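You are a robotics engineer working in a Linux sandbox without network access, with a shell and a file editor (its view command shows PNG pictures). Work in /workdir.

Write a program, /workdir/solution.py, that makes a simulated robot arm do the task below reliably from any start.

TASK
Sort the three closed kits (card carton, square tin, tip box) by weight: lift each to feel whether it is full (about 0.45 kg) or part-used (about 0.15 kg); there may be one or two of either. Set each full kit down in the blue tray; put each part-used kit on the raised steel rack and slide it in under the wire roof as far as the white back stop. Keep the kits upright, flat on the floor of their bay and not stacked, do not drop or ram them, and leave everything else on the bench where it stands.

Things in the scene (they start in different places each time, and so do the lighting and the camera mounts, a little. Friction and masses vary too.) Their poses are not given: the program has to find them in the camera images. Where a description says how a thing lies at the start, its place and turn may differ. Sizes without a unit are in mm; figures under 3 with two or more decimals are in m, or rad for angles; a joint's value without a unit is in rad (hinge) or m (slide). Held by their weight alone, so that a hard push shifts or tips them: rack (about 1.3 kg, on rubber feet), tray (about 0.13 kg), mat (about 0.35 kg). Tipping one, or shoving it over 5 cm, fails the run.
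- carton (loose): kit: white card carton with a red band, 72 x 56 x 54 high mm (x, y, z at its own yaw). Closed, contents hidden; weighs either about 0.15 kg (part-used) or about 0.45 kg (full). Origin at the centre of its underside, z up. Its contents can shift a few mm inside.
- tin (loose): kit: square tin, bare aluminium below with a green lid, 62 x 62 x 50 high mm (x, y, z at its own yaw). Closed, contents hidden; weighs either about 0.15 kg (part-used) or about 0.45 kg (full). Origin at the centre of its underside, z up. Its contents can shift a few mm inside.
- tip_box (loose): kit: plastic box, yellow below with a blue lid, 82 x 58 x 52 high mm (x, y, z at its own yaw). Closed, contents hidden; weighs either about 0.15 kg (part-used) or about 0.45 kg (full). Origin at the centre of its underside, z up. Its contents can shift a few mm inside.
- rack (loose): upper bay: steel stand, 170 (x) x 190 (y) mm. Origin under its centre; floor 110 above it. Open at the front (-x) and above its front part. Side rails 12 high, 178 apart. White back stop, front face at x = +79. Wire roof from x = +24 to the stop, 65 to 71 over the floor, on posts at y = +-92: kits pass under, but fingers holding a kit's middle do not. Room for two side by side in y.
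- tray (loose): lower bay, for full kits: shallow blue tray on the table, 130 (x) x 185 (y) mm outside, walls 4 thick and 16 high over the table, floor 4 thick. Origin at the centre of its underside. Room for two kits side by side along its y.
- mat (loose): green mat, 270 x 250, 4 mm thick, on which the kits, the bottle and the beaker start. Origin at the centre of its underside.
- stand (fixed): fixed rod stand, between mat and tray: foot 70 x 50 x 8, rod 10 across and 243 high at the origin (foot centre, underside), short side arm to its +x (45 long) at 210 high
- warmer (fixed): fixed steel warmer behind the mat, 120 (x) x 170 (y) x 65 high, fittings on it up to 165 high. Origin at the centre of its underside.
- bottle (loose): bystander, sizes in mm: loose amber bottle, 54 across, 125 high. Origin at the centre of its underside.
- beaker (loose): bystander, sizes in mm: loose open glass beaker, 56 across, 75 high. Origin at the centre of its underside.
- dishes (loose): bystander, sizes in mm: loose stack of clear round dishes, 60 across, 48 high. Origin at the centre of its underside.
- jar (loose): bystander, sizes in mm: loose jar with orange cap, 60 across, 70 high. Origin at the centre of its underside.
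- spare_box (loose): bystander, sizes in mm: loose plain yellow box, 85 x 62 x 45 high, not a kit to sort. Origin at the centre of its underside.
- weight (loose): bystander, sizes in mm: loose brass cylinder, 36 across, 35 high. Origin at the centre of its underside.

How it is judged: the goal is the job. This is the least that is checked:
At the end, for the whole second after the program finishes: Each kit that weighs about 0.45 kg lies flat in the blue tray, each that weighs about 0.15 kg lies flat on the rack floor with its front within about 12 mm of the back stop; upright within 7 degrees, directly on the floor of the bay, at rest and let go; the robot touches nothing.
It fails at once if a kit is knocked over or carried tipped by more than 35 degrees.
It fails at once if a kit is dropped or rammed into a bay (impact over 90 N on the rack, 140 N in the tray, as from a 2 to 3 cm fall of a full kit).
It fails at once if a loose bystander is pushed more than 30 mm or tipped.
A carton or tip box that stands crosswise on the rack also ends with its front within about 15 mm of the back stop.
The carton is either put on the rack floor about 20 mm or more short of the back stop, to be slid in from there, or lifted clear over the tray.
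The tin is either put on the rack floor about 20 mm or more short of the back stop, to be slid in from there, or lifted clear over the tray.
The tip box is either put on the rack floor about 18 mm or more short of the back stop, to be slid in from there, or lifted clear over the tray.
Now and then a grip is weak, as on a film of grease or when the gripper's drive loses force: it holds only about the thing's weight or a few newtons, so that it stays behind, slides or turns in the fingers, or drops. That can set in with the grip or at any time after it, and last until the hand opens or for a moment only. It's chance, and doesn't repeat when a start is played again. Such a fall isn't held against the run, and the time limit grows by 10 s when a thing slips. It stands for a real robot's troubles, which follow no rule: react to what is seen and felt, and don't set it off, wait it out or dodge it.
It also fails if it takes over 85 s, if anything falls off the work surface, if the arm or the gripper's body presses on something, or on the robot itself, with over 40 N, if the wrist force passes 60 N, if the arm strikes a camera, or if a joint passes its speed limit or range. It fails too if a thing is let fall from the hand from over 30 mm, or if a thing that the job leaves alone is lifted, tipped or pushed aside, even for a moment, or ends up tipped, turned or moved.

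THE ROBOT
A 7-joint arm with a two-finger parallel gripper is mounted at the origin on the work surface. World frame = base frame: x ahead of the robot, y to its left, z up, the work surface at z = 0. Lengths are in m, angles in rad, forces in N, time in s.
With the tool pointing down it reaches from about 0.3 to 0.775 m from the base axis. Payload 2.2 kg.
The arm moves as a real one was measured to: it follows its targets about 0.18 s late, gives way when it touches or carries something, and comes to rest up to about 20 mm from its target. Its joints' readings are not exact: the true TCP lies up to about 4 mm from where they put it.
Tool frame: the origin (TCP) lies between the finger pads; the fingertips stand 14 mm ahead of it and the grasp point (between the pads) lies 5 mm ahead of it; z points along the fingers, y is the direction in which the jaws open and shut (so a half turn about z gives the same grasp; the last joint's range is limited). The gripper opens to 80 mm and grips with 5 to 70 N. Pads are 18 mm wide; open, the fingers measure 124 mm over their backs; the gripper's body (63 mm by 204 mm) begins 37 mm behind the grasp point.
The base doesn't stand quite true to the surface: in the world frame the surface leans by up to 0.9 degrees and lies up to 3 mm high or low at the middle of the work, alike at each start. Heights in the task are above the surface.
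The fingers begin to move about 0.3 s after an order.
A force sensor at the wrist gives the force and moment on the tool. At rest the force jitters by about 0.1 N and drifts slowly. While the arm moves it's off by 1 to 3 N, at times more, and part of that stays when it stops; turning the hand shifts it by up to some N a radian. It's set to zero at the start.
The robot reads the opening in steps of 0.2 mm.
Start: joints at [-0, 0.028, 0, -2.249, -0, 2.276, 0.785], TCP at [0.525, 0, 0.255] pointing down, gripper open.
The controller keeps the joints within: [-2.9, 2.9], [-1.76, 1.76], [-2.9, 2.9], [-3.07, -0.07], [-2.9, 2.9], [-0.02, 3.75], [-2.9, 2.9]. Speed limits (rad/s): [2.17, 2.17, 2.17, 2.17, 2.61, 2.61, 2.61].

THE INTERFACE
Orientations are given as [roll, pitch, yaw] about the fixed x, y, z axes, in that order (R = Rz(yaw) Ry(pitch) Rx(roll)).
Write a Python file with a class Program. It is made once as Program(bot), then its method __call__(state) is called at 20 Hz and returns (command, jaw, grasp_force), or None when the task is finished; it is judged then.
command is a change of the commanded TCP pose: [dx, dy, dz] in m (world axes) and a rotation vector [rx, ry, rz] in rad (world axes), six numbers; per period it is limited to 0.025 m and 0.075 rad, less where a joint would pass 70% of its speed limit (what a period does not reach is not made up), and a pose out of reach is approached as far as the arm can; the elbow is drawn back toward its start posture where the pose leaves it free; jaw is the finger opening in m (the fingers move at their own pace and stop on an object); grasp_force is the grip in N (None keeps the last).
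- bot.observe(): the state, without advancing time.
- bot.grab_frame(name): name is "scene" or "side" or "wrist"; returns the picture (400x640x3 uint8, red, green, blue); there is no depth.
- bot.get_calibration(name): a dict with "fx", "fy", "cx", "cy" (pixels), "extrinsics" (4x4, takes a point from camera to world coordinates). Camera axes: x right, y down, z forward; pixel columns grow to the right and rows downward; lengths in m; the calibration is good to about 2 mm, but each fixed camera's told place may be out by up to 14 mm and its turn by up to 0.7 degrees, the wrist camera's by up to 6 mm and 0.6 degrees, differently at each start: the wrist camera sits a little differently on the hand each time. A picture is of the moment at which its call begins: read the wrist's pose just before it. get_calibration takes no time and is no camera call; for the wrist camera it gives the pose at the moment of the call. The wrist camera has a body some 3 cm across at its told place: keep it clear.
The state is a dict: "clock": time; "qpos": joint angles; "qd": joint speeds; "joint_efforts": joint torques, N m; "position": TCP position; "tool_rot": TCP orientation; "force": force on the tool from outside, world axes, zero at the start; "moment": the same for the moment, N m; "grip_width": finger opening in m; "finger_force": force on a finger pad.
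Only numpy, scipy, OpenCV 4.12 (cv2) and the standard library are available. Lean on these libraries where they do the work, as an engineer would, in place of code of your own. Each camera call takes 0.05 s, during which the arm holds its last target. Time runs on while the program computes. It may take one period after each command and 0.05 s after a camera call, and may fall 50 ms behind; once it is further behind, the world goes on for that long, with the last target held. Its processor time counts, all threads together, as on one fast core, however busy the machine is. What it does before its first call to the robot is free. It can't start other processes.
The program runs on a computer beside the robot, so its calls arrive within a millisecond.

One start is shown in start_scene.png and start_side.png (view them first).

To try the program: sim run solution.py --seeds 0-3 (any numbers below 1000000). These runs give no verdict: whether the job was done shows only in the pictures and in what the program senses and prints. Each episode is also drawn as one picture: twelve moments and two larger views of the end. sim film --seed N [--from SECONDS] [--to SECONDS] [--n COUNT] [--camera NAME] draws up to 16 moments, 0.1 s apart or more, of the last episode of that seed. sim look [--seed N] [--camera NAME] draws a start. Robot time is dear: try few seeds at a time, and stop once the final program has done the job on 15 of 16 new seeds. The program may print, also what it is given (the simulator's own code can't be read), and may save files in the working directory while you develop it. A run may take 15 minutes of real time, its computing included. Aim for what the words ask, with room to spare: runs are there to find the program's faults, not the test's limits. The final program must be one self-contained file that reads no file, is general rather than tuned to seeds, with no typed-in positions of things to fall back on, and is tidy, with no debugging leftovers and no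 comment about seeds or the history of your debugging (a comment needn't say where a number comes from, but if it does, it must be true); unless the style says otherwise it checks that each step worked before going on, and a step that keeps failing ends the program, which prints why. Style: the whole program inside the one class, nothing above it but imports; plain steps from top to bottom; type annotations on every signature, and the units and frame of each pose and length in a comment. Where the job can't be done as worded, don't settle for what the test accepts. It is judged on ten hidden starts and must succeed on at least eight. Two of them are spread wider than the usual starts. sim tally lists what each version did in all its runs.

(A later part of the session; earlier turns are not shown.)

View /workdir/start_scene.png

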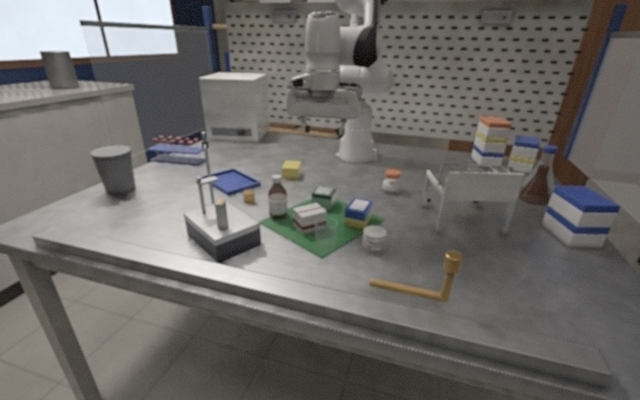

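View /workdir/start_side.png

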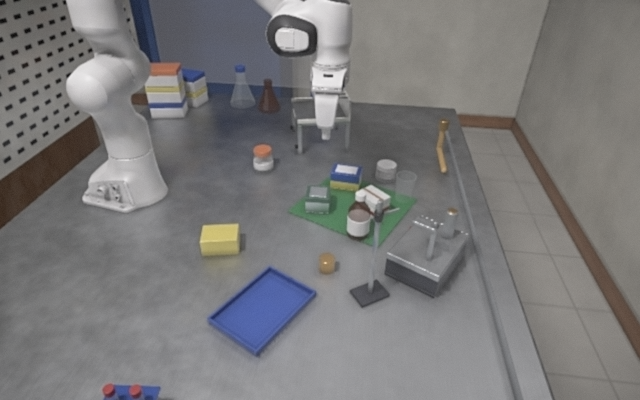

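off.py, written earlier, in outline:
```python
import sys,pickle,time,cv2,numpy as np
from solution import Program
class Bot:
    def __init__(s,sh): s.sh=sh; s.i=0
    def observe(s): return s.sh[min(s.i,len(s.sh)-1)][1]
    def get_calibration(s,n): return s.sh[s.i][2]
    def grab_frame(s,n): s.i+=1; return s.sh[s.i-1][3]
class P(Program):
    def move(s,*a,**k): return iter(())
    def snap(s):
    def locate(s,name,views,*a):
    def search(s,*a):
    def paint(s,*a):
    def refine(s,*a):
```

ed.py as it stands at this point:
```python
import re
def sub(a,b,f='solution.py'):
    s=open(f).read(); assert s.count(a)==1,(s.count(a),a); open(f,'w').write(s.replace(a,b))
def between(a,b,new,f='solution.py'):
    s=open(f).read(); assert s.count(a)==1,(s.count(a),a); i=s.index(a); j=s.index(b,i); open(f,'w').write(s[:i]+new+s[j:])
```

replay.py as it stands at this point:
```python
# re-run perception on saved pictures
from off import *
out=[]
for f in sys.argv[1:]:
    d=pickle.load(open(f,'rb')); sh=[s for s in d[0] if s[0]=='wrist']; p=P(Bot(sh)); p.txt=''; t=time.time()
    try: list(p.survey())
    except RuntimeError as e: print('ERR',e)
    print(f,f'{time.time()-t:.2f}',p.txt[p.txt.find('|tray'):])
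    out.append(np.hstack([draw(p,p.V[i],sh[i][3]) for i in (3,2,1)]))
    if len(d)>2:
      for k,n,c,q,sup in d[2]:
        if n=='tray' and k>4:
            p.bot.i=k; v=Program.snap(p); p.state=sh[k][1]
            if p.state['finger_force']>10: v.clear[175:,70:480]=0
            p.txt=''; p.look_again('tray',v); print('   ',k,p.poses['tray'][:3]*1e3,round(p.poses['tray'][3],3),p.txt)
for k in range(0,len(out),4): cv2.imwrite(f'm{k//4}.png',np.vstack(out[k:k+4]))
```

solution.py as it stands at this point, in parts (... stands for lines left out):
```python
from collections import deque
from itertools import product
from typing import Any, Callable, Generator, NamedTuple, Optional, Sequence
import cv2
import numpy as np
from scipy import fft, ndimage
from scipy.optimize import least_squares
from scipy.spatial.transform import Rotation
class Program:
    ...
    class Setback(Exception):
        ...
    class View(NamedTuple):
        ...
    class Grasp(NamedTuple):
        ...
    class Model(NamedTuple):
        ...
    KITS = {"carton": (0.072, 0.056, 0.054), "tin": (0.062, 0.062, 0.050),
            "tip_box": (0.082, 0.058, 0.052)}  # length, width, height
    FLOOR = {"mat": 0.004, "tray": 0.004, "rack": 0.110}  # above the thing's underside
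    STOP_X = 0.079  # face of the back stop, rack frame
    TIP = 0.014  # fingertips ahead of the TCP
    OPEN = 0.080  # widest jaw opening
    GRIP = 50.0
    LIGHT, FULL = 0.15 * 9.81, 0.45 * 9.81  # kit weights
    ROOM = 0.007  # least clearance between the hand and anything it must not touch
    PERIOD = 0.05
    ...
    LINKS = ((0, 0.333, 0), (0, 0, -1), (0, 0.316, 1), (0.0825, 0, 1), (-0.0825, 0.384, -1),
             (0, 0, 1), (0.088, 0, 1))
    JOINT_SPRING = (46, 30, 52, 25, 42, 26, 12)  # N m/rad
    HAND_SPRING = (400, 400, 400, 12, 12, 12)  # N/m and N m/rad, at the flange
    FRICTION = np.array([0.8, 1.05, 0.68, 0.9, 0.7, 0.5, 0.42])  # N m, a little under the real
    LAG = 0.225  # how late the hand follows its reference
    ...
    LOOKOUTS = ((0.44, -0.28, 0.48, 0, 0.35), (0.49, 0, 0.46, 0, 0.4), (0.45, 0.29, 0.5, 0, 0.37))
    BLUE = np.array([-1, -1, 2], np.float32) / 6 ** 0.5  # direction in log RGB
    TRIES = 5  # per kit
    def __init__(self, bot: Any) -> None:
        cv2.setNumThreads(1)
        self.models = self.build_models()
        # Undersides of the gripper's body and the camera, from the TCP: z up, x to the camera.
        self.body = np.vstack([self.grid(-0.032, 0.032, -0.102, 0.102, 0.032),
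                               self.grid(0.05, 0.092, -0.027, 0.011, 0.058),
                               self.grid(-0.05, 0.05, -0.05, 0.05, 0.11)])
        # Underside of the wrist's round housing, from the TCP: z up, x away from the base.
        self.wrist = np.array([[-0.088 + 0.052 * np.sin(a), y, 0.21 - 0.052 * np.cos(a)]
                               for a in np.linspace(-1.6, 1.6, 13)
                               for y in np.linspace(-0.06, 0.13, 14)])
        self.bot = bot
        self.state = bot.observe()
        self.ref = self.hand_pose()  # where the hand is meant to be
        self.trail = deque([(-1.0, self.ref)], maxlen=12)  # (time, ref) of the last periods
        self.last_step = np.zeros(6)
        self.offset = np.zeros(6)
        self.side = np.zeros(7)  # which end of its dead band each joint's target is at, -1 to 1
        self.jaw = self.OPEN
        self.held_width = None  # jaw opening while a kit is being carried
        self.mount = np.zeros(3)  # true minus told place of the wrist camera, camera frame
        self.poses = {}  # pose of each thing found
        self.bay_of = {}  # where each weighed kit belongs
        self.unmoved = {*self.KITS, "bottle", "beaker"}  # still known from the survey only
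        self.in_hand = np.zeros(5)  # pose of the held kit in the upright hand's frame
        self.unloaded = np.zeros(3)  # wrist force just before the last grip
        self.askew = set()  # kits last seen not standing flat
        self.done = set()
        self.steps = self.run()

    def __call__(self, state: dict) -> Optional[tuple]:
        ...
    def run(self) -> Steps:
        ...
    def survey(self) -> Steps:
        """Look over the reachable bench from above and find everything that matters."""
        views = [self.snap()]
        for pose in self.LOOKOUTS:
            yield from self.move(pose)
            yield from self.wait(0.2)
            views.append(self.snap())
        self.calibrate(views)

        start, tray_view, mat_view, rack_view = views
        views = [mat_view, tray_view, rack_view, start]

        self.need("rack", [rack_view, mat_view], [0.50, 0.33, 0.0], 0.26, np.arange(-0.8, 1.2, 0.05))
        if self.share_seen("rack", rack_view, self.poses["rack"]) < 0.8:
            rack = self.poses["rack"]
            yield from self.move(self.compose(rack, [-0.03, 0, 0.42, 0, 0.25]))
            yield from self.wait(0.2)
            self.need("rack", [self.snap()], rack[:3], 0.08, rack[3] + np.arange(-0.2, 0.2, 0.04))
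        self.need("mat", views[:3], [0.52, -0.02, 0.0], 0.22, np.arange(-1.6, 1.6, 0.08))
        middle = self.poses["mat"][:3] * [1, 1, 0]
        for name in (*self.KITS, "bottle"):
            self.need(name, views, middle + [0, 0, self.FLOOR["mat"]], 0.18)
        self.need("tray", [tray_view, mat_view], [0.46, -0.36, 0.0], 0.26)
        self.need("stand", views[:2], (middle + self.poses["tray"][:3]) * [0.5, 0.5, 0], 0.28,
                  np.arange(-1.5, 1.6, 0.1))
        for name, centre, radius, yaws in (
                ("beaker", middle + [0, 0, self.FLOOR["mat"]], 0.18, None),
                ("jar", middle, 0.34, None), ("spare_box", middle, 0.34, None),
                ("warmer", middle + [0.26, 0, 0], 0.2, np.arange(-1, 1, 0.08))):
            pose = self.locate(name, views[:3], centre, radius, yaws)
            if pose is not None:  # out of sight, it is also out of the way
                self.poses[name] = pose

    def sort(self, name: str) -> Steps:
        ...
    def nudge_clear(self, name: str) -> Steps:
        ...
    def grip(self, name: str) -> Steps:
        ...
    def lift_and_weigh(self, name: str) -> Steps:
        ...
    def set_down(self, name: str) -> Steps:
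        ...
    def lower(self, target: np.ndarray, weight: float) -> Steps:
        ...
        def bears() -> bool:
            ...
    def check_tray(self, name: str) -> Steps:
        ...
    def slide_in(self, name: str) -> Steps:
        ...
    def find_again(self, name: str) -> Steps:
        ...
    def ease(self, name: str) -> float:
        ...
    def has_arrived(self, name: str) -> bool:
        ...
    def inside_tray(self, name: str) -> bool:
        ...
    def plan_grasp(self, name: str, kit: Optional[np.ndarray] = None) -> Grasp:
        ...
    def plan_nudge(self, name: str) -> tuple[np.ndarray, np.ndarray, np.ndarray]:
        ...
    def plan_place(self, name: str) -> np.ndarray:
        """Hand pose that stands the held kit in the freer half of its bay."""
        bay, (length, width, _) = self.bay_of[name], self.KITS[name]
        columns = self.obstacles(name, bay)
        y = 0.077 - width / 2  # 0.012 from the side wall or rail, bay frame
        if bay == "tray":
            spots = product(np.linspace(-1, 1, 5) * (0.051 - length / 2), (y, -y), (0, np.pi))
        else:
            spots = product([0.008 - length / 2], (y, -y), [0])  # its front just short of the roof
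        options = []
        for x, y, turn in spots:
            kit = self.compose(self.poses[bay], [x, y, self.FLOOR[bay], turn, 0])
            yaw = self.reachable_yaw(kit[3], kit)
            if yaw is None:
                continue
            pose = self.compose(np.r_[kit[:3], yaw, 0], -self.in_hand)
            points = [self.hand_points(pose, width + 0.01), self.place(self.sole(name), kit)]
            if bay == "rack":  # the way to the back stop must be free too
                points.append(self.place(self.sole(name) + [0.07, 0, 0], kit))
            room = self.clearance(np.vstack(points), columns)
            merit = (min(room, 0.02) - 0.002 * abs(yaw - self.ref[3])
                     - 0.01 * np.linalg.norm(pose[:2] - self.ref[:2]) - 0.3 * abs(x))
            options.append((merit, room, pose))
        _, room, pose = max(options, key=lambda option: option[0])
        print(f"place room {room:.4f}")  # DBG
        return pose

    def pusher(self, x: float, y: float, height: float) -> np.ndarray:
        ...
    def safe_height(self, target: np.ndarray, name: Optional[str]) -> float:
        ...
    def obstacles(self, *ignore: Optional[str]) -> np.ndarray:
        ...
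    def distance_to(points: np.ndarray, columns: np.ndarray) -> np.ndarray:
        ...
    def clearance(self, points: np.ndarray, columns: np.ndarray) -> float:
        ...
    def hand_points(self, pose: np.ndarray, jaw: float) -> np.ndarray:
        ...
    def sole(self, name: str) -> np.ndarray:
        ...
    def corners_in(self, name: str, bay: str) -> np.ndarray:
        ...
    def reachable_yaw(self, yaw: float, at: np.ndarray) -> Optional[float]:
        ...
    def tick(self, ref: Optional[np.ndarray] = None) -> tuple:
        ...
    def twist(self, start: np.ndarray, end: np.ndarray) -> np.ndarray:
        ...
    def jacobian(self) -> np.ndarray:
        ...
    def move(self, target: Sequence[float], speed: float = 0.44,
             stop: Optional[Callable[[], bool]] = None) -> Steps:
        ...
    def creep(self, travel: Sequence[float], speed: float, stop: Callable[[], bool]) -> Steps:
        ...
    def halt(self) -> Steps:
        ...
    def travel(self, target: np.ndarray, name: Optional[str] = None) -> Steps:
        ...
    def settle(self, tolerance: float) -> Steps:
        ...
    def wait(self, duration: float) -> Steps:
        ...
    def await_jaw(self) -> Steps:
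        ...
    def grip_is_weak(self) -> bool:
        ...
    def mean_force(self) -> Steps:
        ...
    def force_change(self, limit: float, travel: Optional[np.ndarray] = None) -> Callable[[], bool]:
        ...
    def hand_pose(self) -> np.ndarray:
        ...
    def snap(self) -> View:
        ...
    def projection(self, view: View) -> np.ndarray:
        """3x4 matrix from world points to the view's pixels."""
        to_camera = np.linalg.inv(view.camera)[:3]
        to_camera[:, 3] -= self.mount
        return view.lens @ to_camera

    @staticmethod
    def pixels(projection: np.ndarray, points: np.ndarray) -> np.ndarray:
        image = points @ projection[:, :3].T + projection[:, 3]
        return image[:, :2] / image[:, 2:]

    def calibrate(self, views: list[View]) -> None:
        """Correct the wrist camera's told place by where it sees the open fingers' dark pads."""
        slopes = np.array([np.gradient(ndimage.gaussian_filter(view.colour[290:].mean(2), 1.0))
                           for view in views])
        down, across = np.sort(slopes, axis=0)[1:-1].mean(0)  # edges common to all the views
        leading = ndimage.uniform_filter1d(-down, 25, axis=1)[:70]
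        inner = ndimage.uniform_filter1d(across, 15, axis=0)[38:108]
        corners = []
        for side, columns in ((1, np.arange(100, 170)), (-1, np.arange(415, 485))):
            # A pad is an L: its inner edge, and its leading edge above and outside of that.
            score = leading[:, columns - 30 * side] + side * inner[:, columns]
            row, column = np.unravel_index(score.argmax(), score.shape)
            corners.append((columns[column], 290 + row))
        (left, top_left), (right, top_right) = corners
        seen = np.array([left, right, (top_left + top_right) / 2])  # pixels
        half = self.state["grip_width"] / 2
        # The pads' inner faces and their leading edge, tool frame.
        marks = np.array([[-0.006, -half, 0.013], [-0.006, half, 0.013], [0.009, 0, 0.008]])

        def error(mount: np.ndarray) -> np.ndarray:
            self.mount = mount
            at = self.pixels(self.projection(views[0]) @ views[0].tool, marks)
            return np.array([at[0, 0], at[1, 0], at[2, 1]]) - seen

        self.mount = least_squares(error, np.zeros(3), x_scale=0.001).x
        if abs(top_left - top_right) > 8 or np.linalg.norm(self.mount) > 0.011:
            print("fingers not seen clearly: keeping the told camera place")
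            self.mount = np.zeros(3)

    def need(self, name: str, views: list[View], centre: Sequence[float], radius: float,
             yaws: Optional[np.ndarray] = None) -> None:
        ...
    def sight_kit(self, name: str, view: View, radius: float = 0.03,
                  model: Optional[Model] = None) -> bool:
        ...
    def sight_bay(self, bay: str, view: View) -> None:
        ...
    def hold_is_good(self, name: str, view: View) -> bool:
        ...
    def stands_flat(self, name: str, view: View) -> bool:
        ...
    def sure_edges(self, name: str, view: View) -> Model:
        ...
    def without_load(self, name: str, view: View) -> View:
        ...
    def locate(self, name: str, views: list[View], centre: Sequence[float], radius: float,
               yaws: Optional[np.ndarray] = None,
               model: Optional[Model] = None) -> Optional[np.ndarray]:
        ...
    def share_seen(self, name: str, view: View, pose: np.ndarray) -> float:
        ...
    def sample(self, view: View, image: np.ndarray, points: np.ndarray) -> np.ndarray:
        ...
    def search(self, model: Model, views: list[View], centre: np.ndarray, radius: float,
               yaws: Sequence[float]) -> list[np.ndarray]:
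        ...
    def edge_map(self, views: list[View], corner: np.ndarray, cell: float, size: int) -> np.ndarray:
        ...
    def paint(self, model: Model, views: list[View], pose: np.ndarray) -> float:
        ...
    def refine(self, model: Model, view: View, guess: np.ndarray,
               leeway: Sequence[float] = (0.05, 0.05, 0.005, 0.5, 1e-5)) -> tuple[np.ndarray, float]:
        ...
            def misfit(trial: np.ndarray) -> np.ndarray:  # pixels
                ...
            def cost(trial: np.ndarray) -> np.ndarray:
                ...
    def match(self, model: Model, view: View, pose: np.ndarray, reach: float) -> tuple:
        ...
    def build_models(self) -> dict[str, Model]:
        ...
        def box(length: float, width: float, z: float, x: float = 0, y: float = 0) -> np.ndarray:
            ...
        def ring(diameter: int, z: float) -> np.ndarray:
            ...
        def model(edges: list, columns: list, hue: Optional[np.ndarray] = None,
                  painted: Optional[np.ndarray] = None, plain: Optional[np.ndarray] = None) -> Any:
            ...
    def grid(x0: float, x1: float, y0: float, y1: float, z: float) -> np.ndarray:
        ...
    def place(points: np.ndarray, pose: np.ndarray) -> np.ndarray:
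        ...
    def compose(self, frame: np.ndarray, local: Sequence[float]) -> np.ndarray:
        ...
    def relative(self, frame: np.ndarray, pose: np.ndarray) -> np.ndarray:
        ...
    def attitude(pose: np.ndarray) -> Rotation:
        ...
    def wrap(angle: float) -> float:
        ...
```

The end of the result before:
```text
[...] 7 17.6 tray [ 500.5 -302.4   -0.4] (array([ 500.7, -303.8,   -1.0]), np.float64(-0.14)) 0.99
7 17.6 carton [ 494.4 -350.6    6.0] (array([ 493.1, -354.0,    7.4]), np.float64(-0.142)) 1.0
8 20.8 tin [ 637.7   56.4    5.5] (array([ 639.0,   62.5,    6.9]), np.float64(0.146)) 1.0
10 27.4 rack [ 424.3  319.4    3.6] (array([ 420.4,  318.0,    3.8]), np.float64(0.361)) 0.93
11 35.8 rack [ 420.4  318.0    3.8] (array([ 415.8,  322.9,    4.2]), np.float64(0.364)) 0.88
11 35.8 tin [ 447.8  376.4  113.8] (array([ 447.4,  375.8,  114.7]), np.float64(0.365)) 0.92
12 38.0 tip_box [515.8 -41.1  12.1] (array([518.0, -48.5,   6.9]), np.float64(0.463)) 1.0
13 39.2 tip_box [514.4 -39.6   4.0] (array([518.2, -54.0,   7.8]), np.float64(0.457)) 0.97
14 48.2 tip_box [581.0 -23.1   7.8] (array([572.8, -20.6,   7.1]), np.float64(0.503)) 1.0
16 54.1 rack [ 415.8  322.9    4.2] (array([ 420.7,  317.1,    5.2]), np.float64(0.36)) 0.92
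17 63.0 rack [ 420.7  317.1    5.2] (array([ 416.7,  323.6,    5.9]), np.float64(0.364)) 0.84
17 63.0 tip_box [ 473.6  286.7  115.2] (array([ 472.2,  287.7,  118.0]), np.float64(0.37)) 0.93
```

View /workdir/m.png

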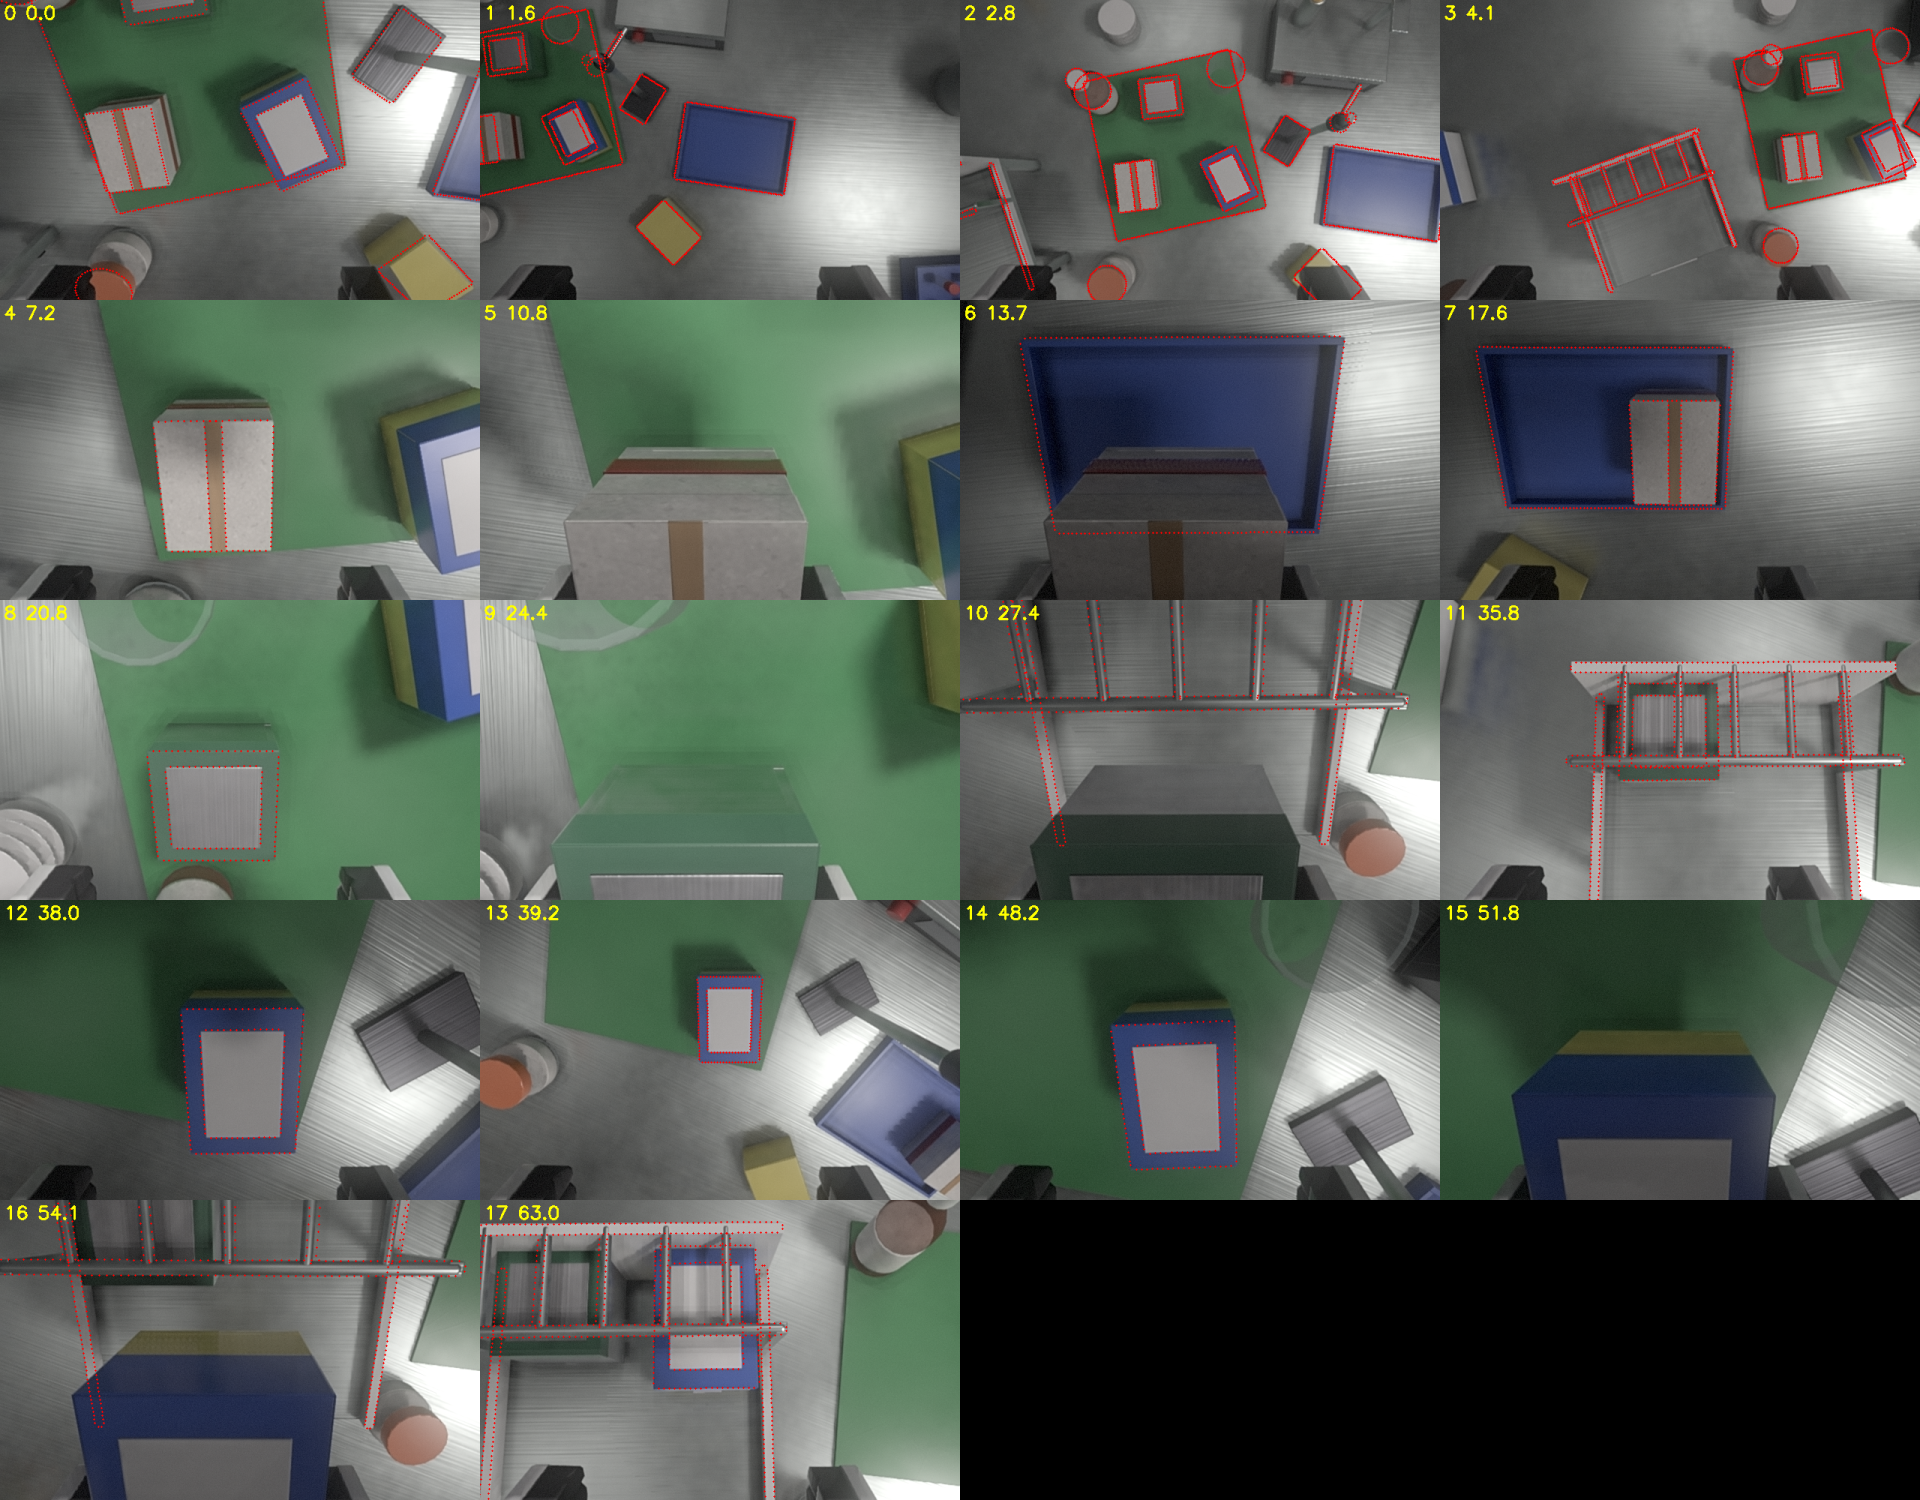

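```bash
cd /workdir && cat > ba.py <<'E'
from off import *
from scipy.optimize import least_squares
from scipy.spatial.transform import Rotation as R
def proj(p,v,rot):
    P=np.linalg.inv(v.camera)[:3].copy(); P[:,3]-=p.mount
    piv=P@v.tool@np.array([0,0,.01,1]); M=R.from_rotvec(v.camera[:3,:3].T@v.tool[:3,:3]@rot).as_matrix()
    P[:,3]-=piv; P=M@P; P[:,3]+=piv
    return v.lens@P
for f in sys.argv[1:]:
    sh,log,ev,mount,poses=pickle.load(open(f,'rb')); p=Program(Bot(sh)); p.mount=mount
    V=[]
    for k in range(len(sh)):
        p.bot.i=k; p.state=sh[k][1]; V.append(p.snap())
    first={n:q for k,n,c,q,s in ev if k<=3 and q is not None}
    obs=[]
    for n in ('mat','tray','rack',*p.KITS):
        for k in range(4):
            if p.share_seen(n,V[k],first[n])>.6:
                q=p.locate(n,[V[k]],first[n][:3],.03,first[n][3]+np.arange(-2,3)*.025)
                if q is not None: obs.append((n,k,q))
    ns=len(obs); seen=set()
    for k,n,c,q,s in ev:
        if k>3 and q is not None and s>.75 and (n not in p.KITS or (n not in seen and np.linalg.norm(q[:2]-first[n][:2])<.018)): obs.append((n,k,q))
        if k>3: seen.add(n)
    for label,ob in (('survey',obs[:ns]),('all',obs)):
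        names=sorted({o[0] for o in ob})
        D=[]
        for n,k,q in ob:
            pts=p.models[n].edges[::5,:3]; w=p.place(pts,q); px=p.pixels(p.projection(V[k]),w); m=p.sample(V[k],V[k].clear,w)>0
            D.append((names.index(n),k,pts[m],px[m],np.linalg.norm(V[k].camera[:3,3]-w.mean(0))/V[k].lens[0,0]*1e3))
        def res(x,free=1):
            return np.concatenate([((p.pixels(proj(p,V[k],x[:3]*free),p.place(pts,np.r_[x[3+4*i:7+4*i],0]))-px)*sc/len(pts)**.5).ravel() for i,k,pts,px,sc in D]+[x[:3]*10])
        x0=np.r_[0,0,0,np.concatenate([first[n][:4] for n in names])]
        a=least_squares(res,x0,args=(0,),x_scale=.001); b=least_squares(res,x0,x_scale=.001)
        print(f,label,len(ob),f'rms mm {np.sqrt(2*a.cost/len(ob)):.1f} -> {np.sqrt(2*b.cost/len(ob)):.1f}','rot mrad',b.x[:3]*1e3,'mount',mount*1e3,'z',[round(b.x[5+4*i]*1e3,1).item() for i in range(len(names))])
E
OMP_NUM_THREADS=1 python3 ba.py runs/seed1[5-8].pkl runs/seed[6-9].pkl
```

```text
runs/seed15.pkl survey 18 rms mm 3.3 -> 1.3 rot mrad [-7.2 -3.7 12.1] mount [4.5 0.3 3.9] z [3.6, -3.0, 3.3, 1.5, 2.0, 5.8]
runs/seed15.pkl all 28 rms mm 3.3 -> 1.7 rot mrad [ -7.5 -11.1  12.4] mount [4.5 0.3 3.9] z [4.4, -2.4, 4.3, 2.8, 2.5, -0.3]
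runs/seed16.pkl survey 16 rms mm 3.5 -> 1.6 rot mrad [-14.4   1.7  10.3] mount [ 0.3 -3.4  2.2] z [4.5, -3.0, 4.8, 1.6, 2.2, 1.0]
runs/seed16.pkl all 25 rms mm 4.6 -> 2.9 rot mrad [-17.6  -1.9  10.9] mount [ 0.3 -3.4  2.2] z [5.9, -2.5, 3.1, 4.1, 2.9, -2.4]
runs/seed17.pkl survey 18 rms mm 5.0 -> 2.0 rot mrad [-14.5  16.4  16. ] mount [0.3 2.4 4.5] z [3.5, -0.8, 6.3, 2.0, 0.6, 4.3]
runs/seed17.pkl all 26 rms mm 5.3 -> 3.1 rot mrad [-15.8   6.9  17.8] mount [0.3 2.4 4.5] z [4.1, -0.2, 4.7, 2.3, 2.2, -2.0]
runs/seed18.pkl survey 17 rms mm 4.1 -> 1.8 rot mrad [-12.    5.5  14.7] mount [-1.8 -3.8  3.2] z [1.9, -3.8, 5.7, 3.4, 1.3, -12.5]
runs/seed18.pkl all 26 rms mm 4.8 -> 3.0 rot mrad [-13.6   0.9  17.3] mount [-1.8 -3.8  3.2] z [4.1, -3.4, 2.8, 5.1, 2.0, -6.2]
runs/seed6.pkl survey 15 rms mm 2.1 -> 1.1 rot mrad [-6.5 -2.3  9.3] mount [-2.7 -1.   4.2] z [3.4, -1.3, 7.9, 3.7, 2.3, 0.0]
runs/seed6.pkl all 24 rms mm 3.3 -> 2.6 rot mrad [-10.7  -4.   10. ] mount [-2.7 -1.   4.2] z [4.3, -0.8, 8.5, 4.4, 3.4, -1.0]
runs/seed7.pkl survey 17 rms mm 2.5 -> 1.4 rot mrad [-12.   -3.3   3.3] mount [ 0.8 -0.1  1.1] z [4.0, -1.6, 0.8, 2.3, 3.5, 4.9]
runs/seed7.pkl all 26 rms mm 3.7 -> 2.5 rot mrad [-12.9  -8.1   4.7] mount [ 0.8 -0.1  1.1] z [4.3, -1.1, 2.7, 3.7, 4.2, -2.6]
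Traceback (most recent call last):
  File "/workdir/ba.py", line 18, in <module>
    if p.share_seen(n,V[k],first[n])>.6:
                           ~~~~~^^^
KeyError: 'mat'
```

```bash
cd /workdir && cat > e3.py <<'E'
from ed import *
sub('''        self.mount = np.zeros(3)  # true minus told place of the wrist camera, camera frame
''','''        self.mount = np.eye(4)  # from the wrist camera's told frame to its true frame
''')
sub('''        to_camera = np.linalg.inv(view.camera)[:3]
        to_camera[:, 3] -= self.mount
        return view.lens @ to_camera
''','''        return view.lens @ (self.mount @ np.linalg.inv(view.camera))[:3]
''')
sub('''    def calibrate(self, views''','''    def calibrate_place(self, views''')
between('''        def error(mount: np.ndarray)''','''    def need(''','''        def error(shift: np.ndarray) -> np.ndarray:  # pixels
            self.mount[:3, 3] = shift
            at = self.pixels(self.projection(views[0]) @ views[0].tool, marks)
            return np.array([at[0, 0], at[1, 0], at[2, 1]]) - seen

        self.mount[:3, 3] = least_squares(error, np.zeros(3), x_scale=0.001).x
        if abs(top_left - top_right) > 8 or np.linalg.norm(self.mount[:3, 3]) > 0.011:
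            print("fingers not seen clearly: keeping the told camera place")
            self.mount = np.eye(4)

    def calibrate_turn(self, views: list[View]) -> None:
        """Turn the wrist camera about the TCP until its views agree on the things found so far."""
        sightings = []
        for (i, name), view in product(enumerate(self.poses), views):
            pose, edges = self.poses[name], self.models[name].edges
            if self.share_seen(name, view, pose) > 0.6:
                pose = self.locate(name, [view], pose[:3], 0.05, pose[3:4])
                if pose is not None:
                    points = edges[::len(edges) // 12, :3]
                    seen = self.pixels(self.projection(view), self.place(points, pose))
                    sightings.append((i, view, points, seen))
        to_tool = np.linalg.inv(views[0].tool) @ views[0].camera
        from_tool = self.mount @ np.linalg.inv(to_tool)

        def error(x: np.ndarray) -> np.ndarray:  # pixels; x is a rotation vector, then the poses
            turn = np.eye(4)
            turn[:3, :3] = Rotation.from_rotvec(x[:3]).as_matrix()
            self.mount = from_tool @ turn @ to_tool
            poses = x[3:].reshape(-1, 5) * [1, 1, 1, 1, 0]
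            return np.concatenate([100 * x[:3], x[3:] - start[3:]] + [
                (self.pixels(self.projection(view), self.place(points, poses[i])) - seen).ravel()
                for i, view, points, seen in sightings])

        start = np.concatenate([np.zeros(3), *self.poses.values()])
        best = least_squares(error, start, x_scale=0.001, loss="soft_l1", f_scale=2, max_nfev=8).x
        error(best)
        print("turn", best[:3] * 1e3, len(sightings), np.abs(error(best)).mean())  # DBG
        self.poses = dict(zip(self.poses, best[3:].reshape(-1, 5)))

''')
between('''        self.calibrate(views)''','''    def sort(''','''        self.calibrate_place(views)
        start, right, ahead, left = views
        views = [ahead, right, left, start]

        # Search areas are circles in the world frame, each with the yaws to try.
        self.need("rack", [left, ahead], [0.50, 0.33, 0.0], 0.26, np.arange(-0.8, 1.2, 0.05))
        rack = self.poses["rack"]
        if self.share_seen("rack", left, rack) < 0.8:
            yield from self.move(self.compose(rack, [-0.03, 0, 0.42, 0, 0.25]))
            yield from self.wait(0.2)
            views.append(self.snap())
            self.need("rack", views[-1:], rack[:3], 0.08, rack[3] + np.arange(-0.2, 0.2, 0.04))
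        self.need("tray", [right, ahead], [0.46, -0.36, 0.0], 0.26)
        self.need("mat", views[:3], [0.52, -0.02, 0.0], 0.22, np.arange(-1.6, 1.6, 0.08))
        middle = self.poses["mat"][:3] * [1, 1, 0]
        on_mat = middle + [0, 0, self.FLOOR["mat"]]
        for name in self.KITS:
            self.need(name, views[:4], on_mat, 0.18)
        self.calibrate_turn(views)

        self.need("bottle", views[:4], on_mat, 0.18)
        self.need("stand", views[:2], (middle + self.poses["tray"][:3]) * [0.5, 0.5, 0], 0.28,
                  np.arange(-1.5, 1.6, 0.1))
        for name, centre, radius, yaws in (
                ("beaker", on_mat, 0.18, None), ("jar", middle, 0.34, None),
                ("spare_box", middle, 0.34, None),
                ("warmer", middle + [0.24, 0, 0], 0.3, np.arange(-1, 1, 0.08))):
            pose = self.locate(name, views[:3], centre, radius, yaws)
            if pose is not None:  # out of sight, it is also out of the way
                self.poses[name] = pose

''')
sub('''        y = 0.077 - width / 2  # 0.012 from the side wall or rail, bay frame
        if bay == "tray":
''','''        if bay == "tray":  # bay frame
            y = 0.077 - width / 2  # 0.012 from the end wall
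''')
sub('''            spots = product([0.008 - length / 2], (y, -y), [0])''','''            y = 0.075 - width / 2  # 0.014 from the rail
            spots = product([0.008 - length / 2], (y, -y), [0])''')
E
python3 e3.py
cat > sv.py <<'E'
# survey offline, then replay first close looks with the new calibration
from off import *
class Q(P):
    def snap(s):
        v=Program.snap(s) if s.bot.i<s.n else s.V[3]; s.V=getattr(s,'V',[])+[v]; return v
out=[]
for f in sys.argv[1:]:
    d=pickle.load(open(f,'rb')); sh=[s for s in d[0] if s[0]=='wrist']; p=Q(Bot(sh)); p.txt=''; t=time.time()
    p.n=4 if len(d)<3 else 1+max(k for k,n,*_ in d[2] if n=='mat')
    print(f,end=' ')
    try: list(p.survey())
    except RuntimeError as e: print('ERR',e); continue
    print('   ',f'{time.time()-t:.2f}s',p.txt[p.txt.find('|bottle'):])
    out.append(np.hstack([draw(p,p.V[i],sh[i][3]) for i in (3,2,1)]))
    if len(d)<3: continue
    first={}; seen=set(); S=dict(p.poses)
    for k,n,c,q,s in d[2]:
        if k<p.n: first.setdefault(n,q); continue
        if n in seen and n in p.KITS or q is None: continue
        seen.add(n)
        if np.linalg.norm(q[:2]-first[n][:2])>.02: continue
        p.bot.i=k; p.state=sh[k][1]; v=Program.snap(p); w=p.state['grip_width']
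        if p.state['finger_force']>10:
            name=min(p.KITS,key=lambda n:abs(p.KITS[n][1]-w)); p.in_hand=np.array([0,0,-(p.KITS[name][2]-.01),0,0]); v=p.without_load(name,v)
        p.poses[n]=S[n]; (p.sight_kit if n in p.KITS else p.sight_bay)(n,v)
        print(f'      {k:2} {n:8} old',p.relative(first[n],q)[:4]*1e3,'new',p.relative(S[n],p.poses[n])[:4]*1e3)
for k in range(0,len(out),4): cv2.imwrite(f'm{k//4}.png',np.vstack(out[k:k+4]))
E
OMP_NUM_THREADS=1 python3 sv.py runs/seed1[5-8].pkl runs/seed[6-9].pkl data2/seed{3,4,5,10,11,12,13,14}.pkl
```

```text
runs/seed15.pkl turn [-6.6 -6.3 12.6] 18 0.5773884414503918
    2.35s |bottle u0.71 |stand p3.04 u0.75 |beaker u0.82 |jar p0.28 p2.00 u1.00 |spare_box p-1.43 p0.23 p-0.03 p0.00 p-0.03 p-0.04 NONE |warmer p5.03 u1.00
       4 carton   old [ 0.6  0.3 -0.7 11. ] new [ 0.7  0.9  4.8 10.6]
       6 tray     old [ 9.   1.3 -5.5 10.1] new [ 6.8  1.3 -5.7  8.5]
       7 tray     old [ 8.4  0.7 -5.8  7. ] new [ 6.   0.7 -5.8  6.5]
       9 tray     old [ 9.2  0.1 -6.2  8. ] new [ 6.7  0.2 -6.   7.1]
      13 tray     old [ 8.7  2.5 -5.8 10. ] new [ 6.5  2.3 -5.8  8.2]
      14 tray     old [ 8.6  0.8 -5.6  7.6] new [ 6.1  0.9 -5.6  5.9]
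      18 tray     old [ 8.8  2.4 -5.9 10.7] new [ 6.5  2.2 -5.9  8.5]
      19 tray     old [ 8.6  0.8 -5.6  7.4] new [ 6.1  0.9 -5.7  5.8]
      23 tray     old [ 8.9  2.5 -6.  10.7] new [ 6.6  2.3 -6.   8.8]
      24 tray     old [ 8.6  0.5 -5.5  6.8] new [ 6.2  0.6 -5.4  5.3]
runs/seed16.pkl turn [-11.9  -2.5  11. ] 16 0.5957359232990209
    2.12s |bottle u0.65 |stand p2.62 u0.84 |beaker u0.87 |jar p0.64 p0.52 p1.93 u0.82 |spare_box p-1.16 p0.04 p0.22 p1.65 u1.00 |warmer p4.31 u0.94
       4 carton   old [-0.7  3.9  1.2 10.3] new [-0.1  2.2  4.   5.4]
       6 tray     old [ 6.6  4.9 -1.7  8.3] new [ 6.3  2.4 -1.6  5.4]
       7 tray     old [ 7.   3.6 -2.2  6.1] new [ 6.3  1.4 -1.4  5. ]
       8 tin      old [ 1.4  9.8  2.6 10.6] new [ 0.7  6.6  3.9 16.5]
      10 rack     old [-4.2 -0.   0.2 11.5] new [-4.6 -0.3  0.   7.5]
      11 rack     old [-6.8  6.2  0.5 14. ] new [-7.   6.  -0.4 14.9]
      12 tip_box  old [ 3.2  1.2 -2.6  7.7] new [ 1.1  1.8  2.3 10.2]
      16 rack     old [-4.2 -1.   1.6 10.3] new [-4.8 -0.3  0.7  7.7]
      17 rack     old [-5.7  6.5  2.3 14.4] new [-7.2  6.   1.8 10.9]
runs/seed17.pkl turn [-13.5   8.8  16.9] 18 0.7955150419248527
    2.17s |bottle u0.78 |stand p2.86 u0.85 |beaker u1.00 |jar p2.13 u0.98 |spare_box p-1.30 p0.00 p-0.10 p1.74 u1.00 |warmer p-1.38 p-0.11 p-0.67 p0.46 p7.24 u0.74
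       4 carton   old [-3.3  2.  -1.3 13.4] new [1.9 0.8 4.8 9.8]
       6 rack     old [-8.4  3.7  0.7  7.5] new [-3.6  1.3 -1.7  4.2]
       7 rack     old [-8.2 10.  -0.   9.6] new [-5.2  6.8 -2.2 12.8]
       8 tin      old [ 1.7  0.  -1.3 20.4] new [ 4.3  1.6  3.3 12.3]
      10 rack     old [-8.8  4.3  0.   9.7] new [-3.5  1.8 -1.2  6.2]
      11 rack     old [-11.4   9.9   1.1  11.1] new [-6.3  7.3 -1.  15. ]
      14 tray     old [ 8.1  5.7 -6.9  9.8] new [ 9.5  4.9 -6.3  4.2]
      15 tray     old [ 8.9  4.6 -8.5  7.3] new [ 9.1  3.9 -6.2  2.3]
runs/seed18.pkl turn [-10.9   1.8  15.2] 17 0.6913986312991615
    2.32s |bottle u0.77 |stand p4.65 u0.85 |beaker u0.98 |jar p0.78 p1.92 u1.00 |spare_box p-2.27 p0.40 p-0.15 p1.66 u1.00 |warmer p-0.14 p-0.16 p-0.05 p-0.07 p-1.29 p-2.13 u1.00
       4 tin      old [-4.9  2.2 -1.5  6.1] new [-2.2  1.7  0.6  8.3]
       6 tray     old [ 5.   8.9 -3.5  6.2] new [ 5.6  2.5 -0.   9.5]
       7 tray     old [ 5.9  7.6 -4.3  4.6] new [6.1 5.  8.4 8.6]
       8 tip_box  old [ 1.3  0.5 -2.8 11.2] new [ 2.2  1.5  2.7 12.1]
      10 rack     old [-6.2 -1.3  1.9  5.3] new [-4.9 -0.3  0.2  3. ]
      11 rack     old [-9.2  5.3 -0.1 15.5] new [-7.4  5.6 -1.4 13.1]
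      12 carton   old [-2.2  5.5 -2.4  7.2] new [-0.9  3.4  4.7  6.9]
      16 rack     old [-6.6 -1.8  1.5  9.2] new [-5.1 -0.6 -0.1  4.9]
      17 rack     old [-6.4  5.3 -0.8 16.3] new [-6.4  5.2 -1.8 13.8]
runs/seed6.pkl turn [-6.5 -4.7  9.4] 15 0.49957230171315503
    2.16s |bottle u0.67 |stand p5.38 u0.80 |beaker u0.95 |jar p0.64 p1.76 u1.00 |spare_box p-1.39 p0.46 p-0.05 p0.13 p0.00 p-0.05 p-0.27 NONE |warmer p-0.63 p-0.35 p-0.19 p-0.93 p-1.74 p-0.35 NONE
       4 carton   old [-0.6  2.9 -1.5  7.9] new [-0.3  2.3  3.9 10.6]
       8 tray     old [ 6.3  1.8 -1.2 15.1] new [ 4.9  1.8 -0.5 11.7]
       9 tray     old [ 5.2  1.  -0.9 13.9] new [ 4.1  1.2 -0.8 12.4]
      10 tin      old [ 2.8  1.2 -1.8  6.1] new [ 0.2  2.5 -0.7 10.1]
      12 tray     old [ 7.3  2.3 -1.9 13.8] new [ 5.3  2.2 -0.6 11.2]
      13 tray     old [ 6.7  1.3 -2.  11. ] new [ 4.7  1.4 -1.1  9.9]
      16 rack     old [-2.  -8.1 -0.4 -0.7] new [-3.7  3.9 -4.3  1.8]
      18 rack     old [-4.5 10.5 -0.4 23.3] new [-7.7  9.7 -1.2 25.5]
      22 rack     old [-2.   3.5 -2.5 10.1] new [-3.1  2.5 -3.   7.9]
      23 rack     old [-2.6 10.5 -2.1 13.8] new [-4.4  9.2 -2.3 11.8]
runs/seed7.pkl turn [-11.2  -6.3   4. ] 17 0.6404833325489924
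    2.20s |bottle u0.80 |stand p4.96 u0.82 |beaker u0.85 |jar p0.40 p0.79 p-0.72 p0.96 p0.08 p0.04 p-0.00 NONE |spare_box p-1.63 p0.31 p-0.03 p-0.01 p1.65 u1.00 |warmer p7.09 u1.00
       4 tip_box  old [ 0.5  3.4 -2.1 13.4] new [-0.2  1.5  2.8 11.7]
       6 rack     old [-0.5 -1.6  2.2 17.1] new [-3.9 -3.4  0.2 42.4]
       7 rack     old [-2.9  3.9  3.  13.2] new [-3.4  2.4  1.3 12.8]
       8 tin      old [-0.2  5.7  0.2 12.9] new [-0.8  0.3  2.8 11.5]
      10 tray     old [10.9  9.6 -6.1  6.6] new [10.   4.8 -5.5  4. ]
      11 tray     old [10.8  8.4 -6.1 -1.5] new [10.2  4.1 -5.8 -2.8]
      12 carton   old [ 6.6 -2.1  0.5  8.2] new [3.1 0.3 3.  8.3]
      14 rack     old [-2.1 -1.4  4.4 17. ] new [-4.7 -0.4 -0.3  9.9]
      15 rack     old [-4.4  3.2  5.  12.8] new [-4.9  2.7  2.9  6.8]
runs/seed8.pkl turn [-14.8   2.5  16.6] 19 0.6691677266615123
    2.24s |bottle u0.87 |stand p5.47 u0.87 |beaker u0.96 |jar p0.57 p1.89 u1.00 |spare_box p-1.38 p-0.06 p0.37 p0.07 p1.76 u1.00 |warmer p-0.15 p-0.56 p-0.28 p-0.73 p-0.46 p-0.24 u0.28 NONE
       5 carton   old [-2.3  2.2 -1.6 11.8] new [1.1 1.5 4.5 8.9]
       7 tray     old [ 6.7  2.  -0.3 14.4] new [6.8 2.3 0.7 9.2]
       8 tray     old [5.7 1.1 0.9 7.5] new [5.9 1.8 1.6 4.7]
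       9 tin      old [ 3.3  1.7 -0.5  7.8] new [ 2.9  2.7  2.4 15.2]
      11 tray     old [ 8.   2.3 -2.2 12.5] new [7.1 2.4 0.3 7.8]
      12 tray     old [8.2 1.7 0.7 7.3] new [7.  2.1 3.4 5.1]
      15 rack     old [-7.9 -0.6  0.8  9.8] new [-3.1 -0.2  1.   6.5]
      16 rack     old [-9.4  3.6  3.6  9.2] new [-5.5  4.1  1.5  8.1]
runs/seed9.pkl turn [-11.8   6.5  10.2] 17 0.667142289469562
    2.09s |bottle u0.82 |stand p4.11 u0.80 |beaker u0.80 |jar p0.58 p2.03 u0.93 |spare_box p-0.77 p0.17 p0.01 p0.04 p0.06 p-0.13 p1.64 u1.00 |warmer p-0.22 p-0.68 p-0.28 p-1.42 p-0.52 p-1.61 NONE
       4 tip_box  old [-3.4  3.4 -1.4 12.6] new [-0.8  1.4  2.1 11.6]
       6 rack     old [-6.6  1.1 -2.7  2.6] new [-4.1 -0.1 -2.5 -1.6]
       7 rack     old [-6.   5.2 -2.9  6.9] new [-7.   4.8 -0.5  3.7]
       8 tin      old [ 0.4  1.4 -2.5 25.3] new [-1.6  1.5  1.2  9.8]
      10 tray     old [ 2.2  5.5 -3.1  9.5] new [ 5.3  3.6 -3.5  6.4]
      11 tray     old [ 1.7  4.4 -2.4  8.4] new [ 4.7  3.1 -2.8  6.8]
      14 rack     old [-10.7   1.7  -4.  -25.5] new [-5.8  0.4 -1.2  5.3]
      15 rack     old [-8.2  0.  -2.   5. ] new [-7.2  4.2 -0.9  6.8]
data2/seed3.pkl turn [ 4.3 -2.6 10.7] 10 0.41914046887553574
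    1.94s |bottle u0.95 |stand p3.61 u0.79 |beaker u0.80 |jar p0.37 p0.79 p-0.72 p-1.02 p-0.00 p-0.34 u0.27 NONE |spare_box p-1.60 p0.02 p0.02 p0.30 p-0.01 p-0.24 p-0.15 u0.75 |warmer p5.83 u0.86
data2/seed4.pkl turn [-4.2 -3.4  7.7] 13 0.4284159830035104
    2.05s |bottle u0.72 |stand p3.39 u0.70 |beaker u0.95 |jar p0.42 p1.63 u0.98 |spare_box p-1.18 p0.02 p0.24 p0.01 p0.01 p-0.16 p-0.19 NONE |warmer p-1.90 p-1.70 p0.05 p-0.05 p-0.06 p-0.08 NONE
data2/seed5.pkl turn [-8.2  0.1 15.9] 15 0.6170379994791022
    2.05s |bottle u0.72 |stand p3.55 u0.81 |beaker u0.98 |jar p-0.22 p0.41 p0.00 p0.57 p0.98 p-0.30 p-0.06 NONE |spare_box p-1.32 p0.23 p-0.01 p0.29 p1.76 u1.00 |warmer p-0.02 p-0.07 p-0.10 p-1.01 p-0.70 p-2.20 NONE
data2/seed10.pkl turn [0.7 0.5 9.2] 13 0.5903049053785185
    1.97s |bottle u0.84 |stand p2.76 u0.80 |beaker u0.95 |jar p0.68 p-0.47 p0.55 p0.92 p1.77 u0.95 |spare_box p-1.43 p-0.01 p0.41 p0.00 p-0.06 p0.23 p0.01 u0.68 |warmer p-0.01 p-0.37 p-0.02 p0.79 p-1.98 p-0.20 u0.42 NONE
data2/seed11.pkl turn [-16.1  -1.5  12.9] 14 0.39938832329869933
    1.99s |bottle u0.76 |stand p5.64 u0.71 |beaker u0.91 |jar p0.69 p-0.05 p0.81 p0.06 p0.87 p0.01 p0.69 NONE |spare_box p-1.83 p-0.01 p-0.03 p0.42 p1.47 u1.00 |warmer p0.43 p0.32 p-0.62 p-1.46 p-0.19 p0.04 p6.53 u0.97
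data2/seed12.pkl turn [-3.1  0.2 14.9] 16 0.4228822207262575
    2.08s |bottle u0.89 |stand p2.87 u0.95 |beaker u0.96 |jar p0.71 p0.48 p-0.58 p0.08 p0.76 p-0.34 p-0.77 NONE |spare_box p-1.89 p0.06 p0.03 p0.36 p0.10 p-0.12 p-0.19 u1.00 |warmer p-0.52 p-3.07 p6.51 u1.00
data2/seed13.pkl turn [-12.6   6.   13.1] 13 0.4259377671685857
    1.99s |bottle u0.80 |stand p5.42 u0.89 |beaker u0.91 |jar p0.48 p0.58 p0.09 p-0.07 p-1.06 p-0.15 p0.79 NONE |spare_box p0.26 p-0.08 p-1.07 p0.02 p-0.00 p-0.22 NONE |warmer p4.41 u0.91
data2/seed14.pkl turn [-4.   0.6 13.3] 15 0.5968072088533719
    2.02s |bottle u0.42 u0.73 |stand p3.55 u0.78 |beaker u0.71 |jar p0.38 p-0.58 p0.62 p0.06 p0.71 p-0.29 p0.00 NONE |spare_box p-1.56 p-0.10 p0.22 p0.12 p-0.08 p0.00 p0.00 u0.92 |warmer p-0.73 p-0.60 p-0.26 p2.97 u1.00
```

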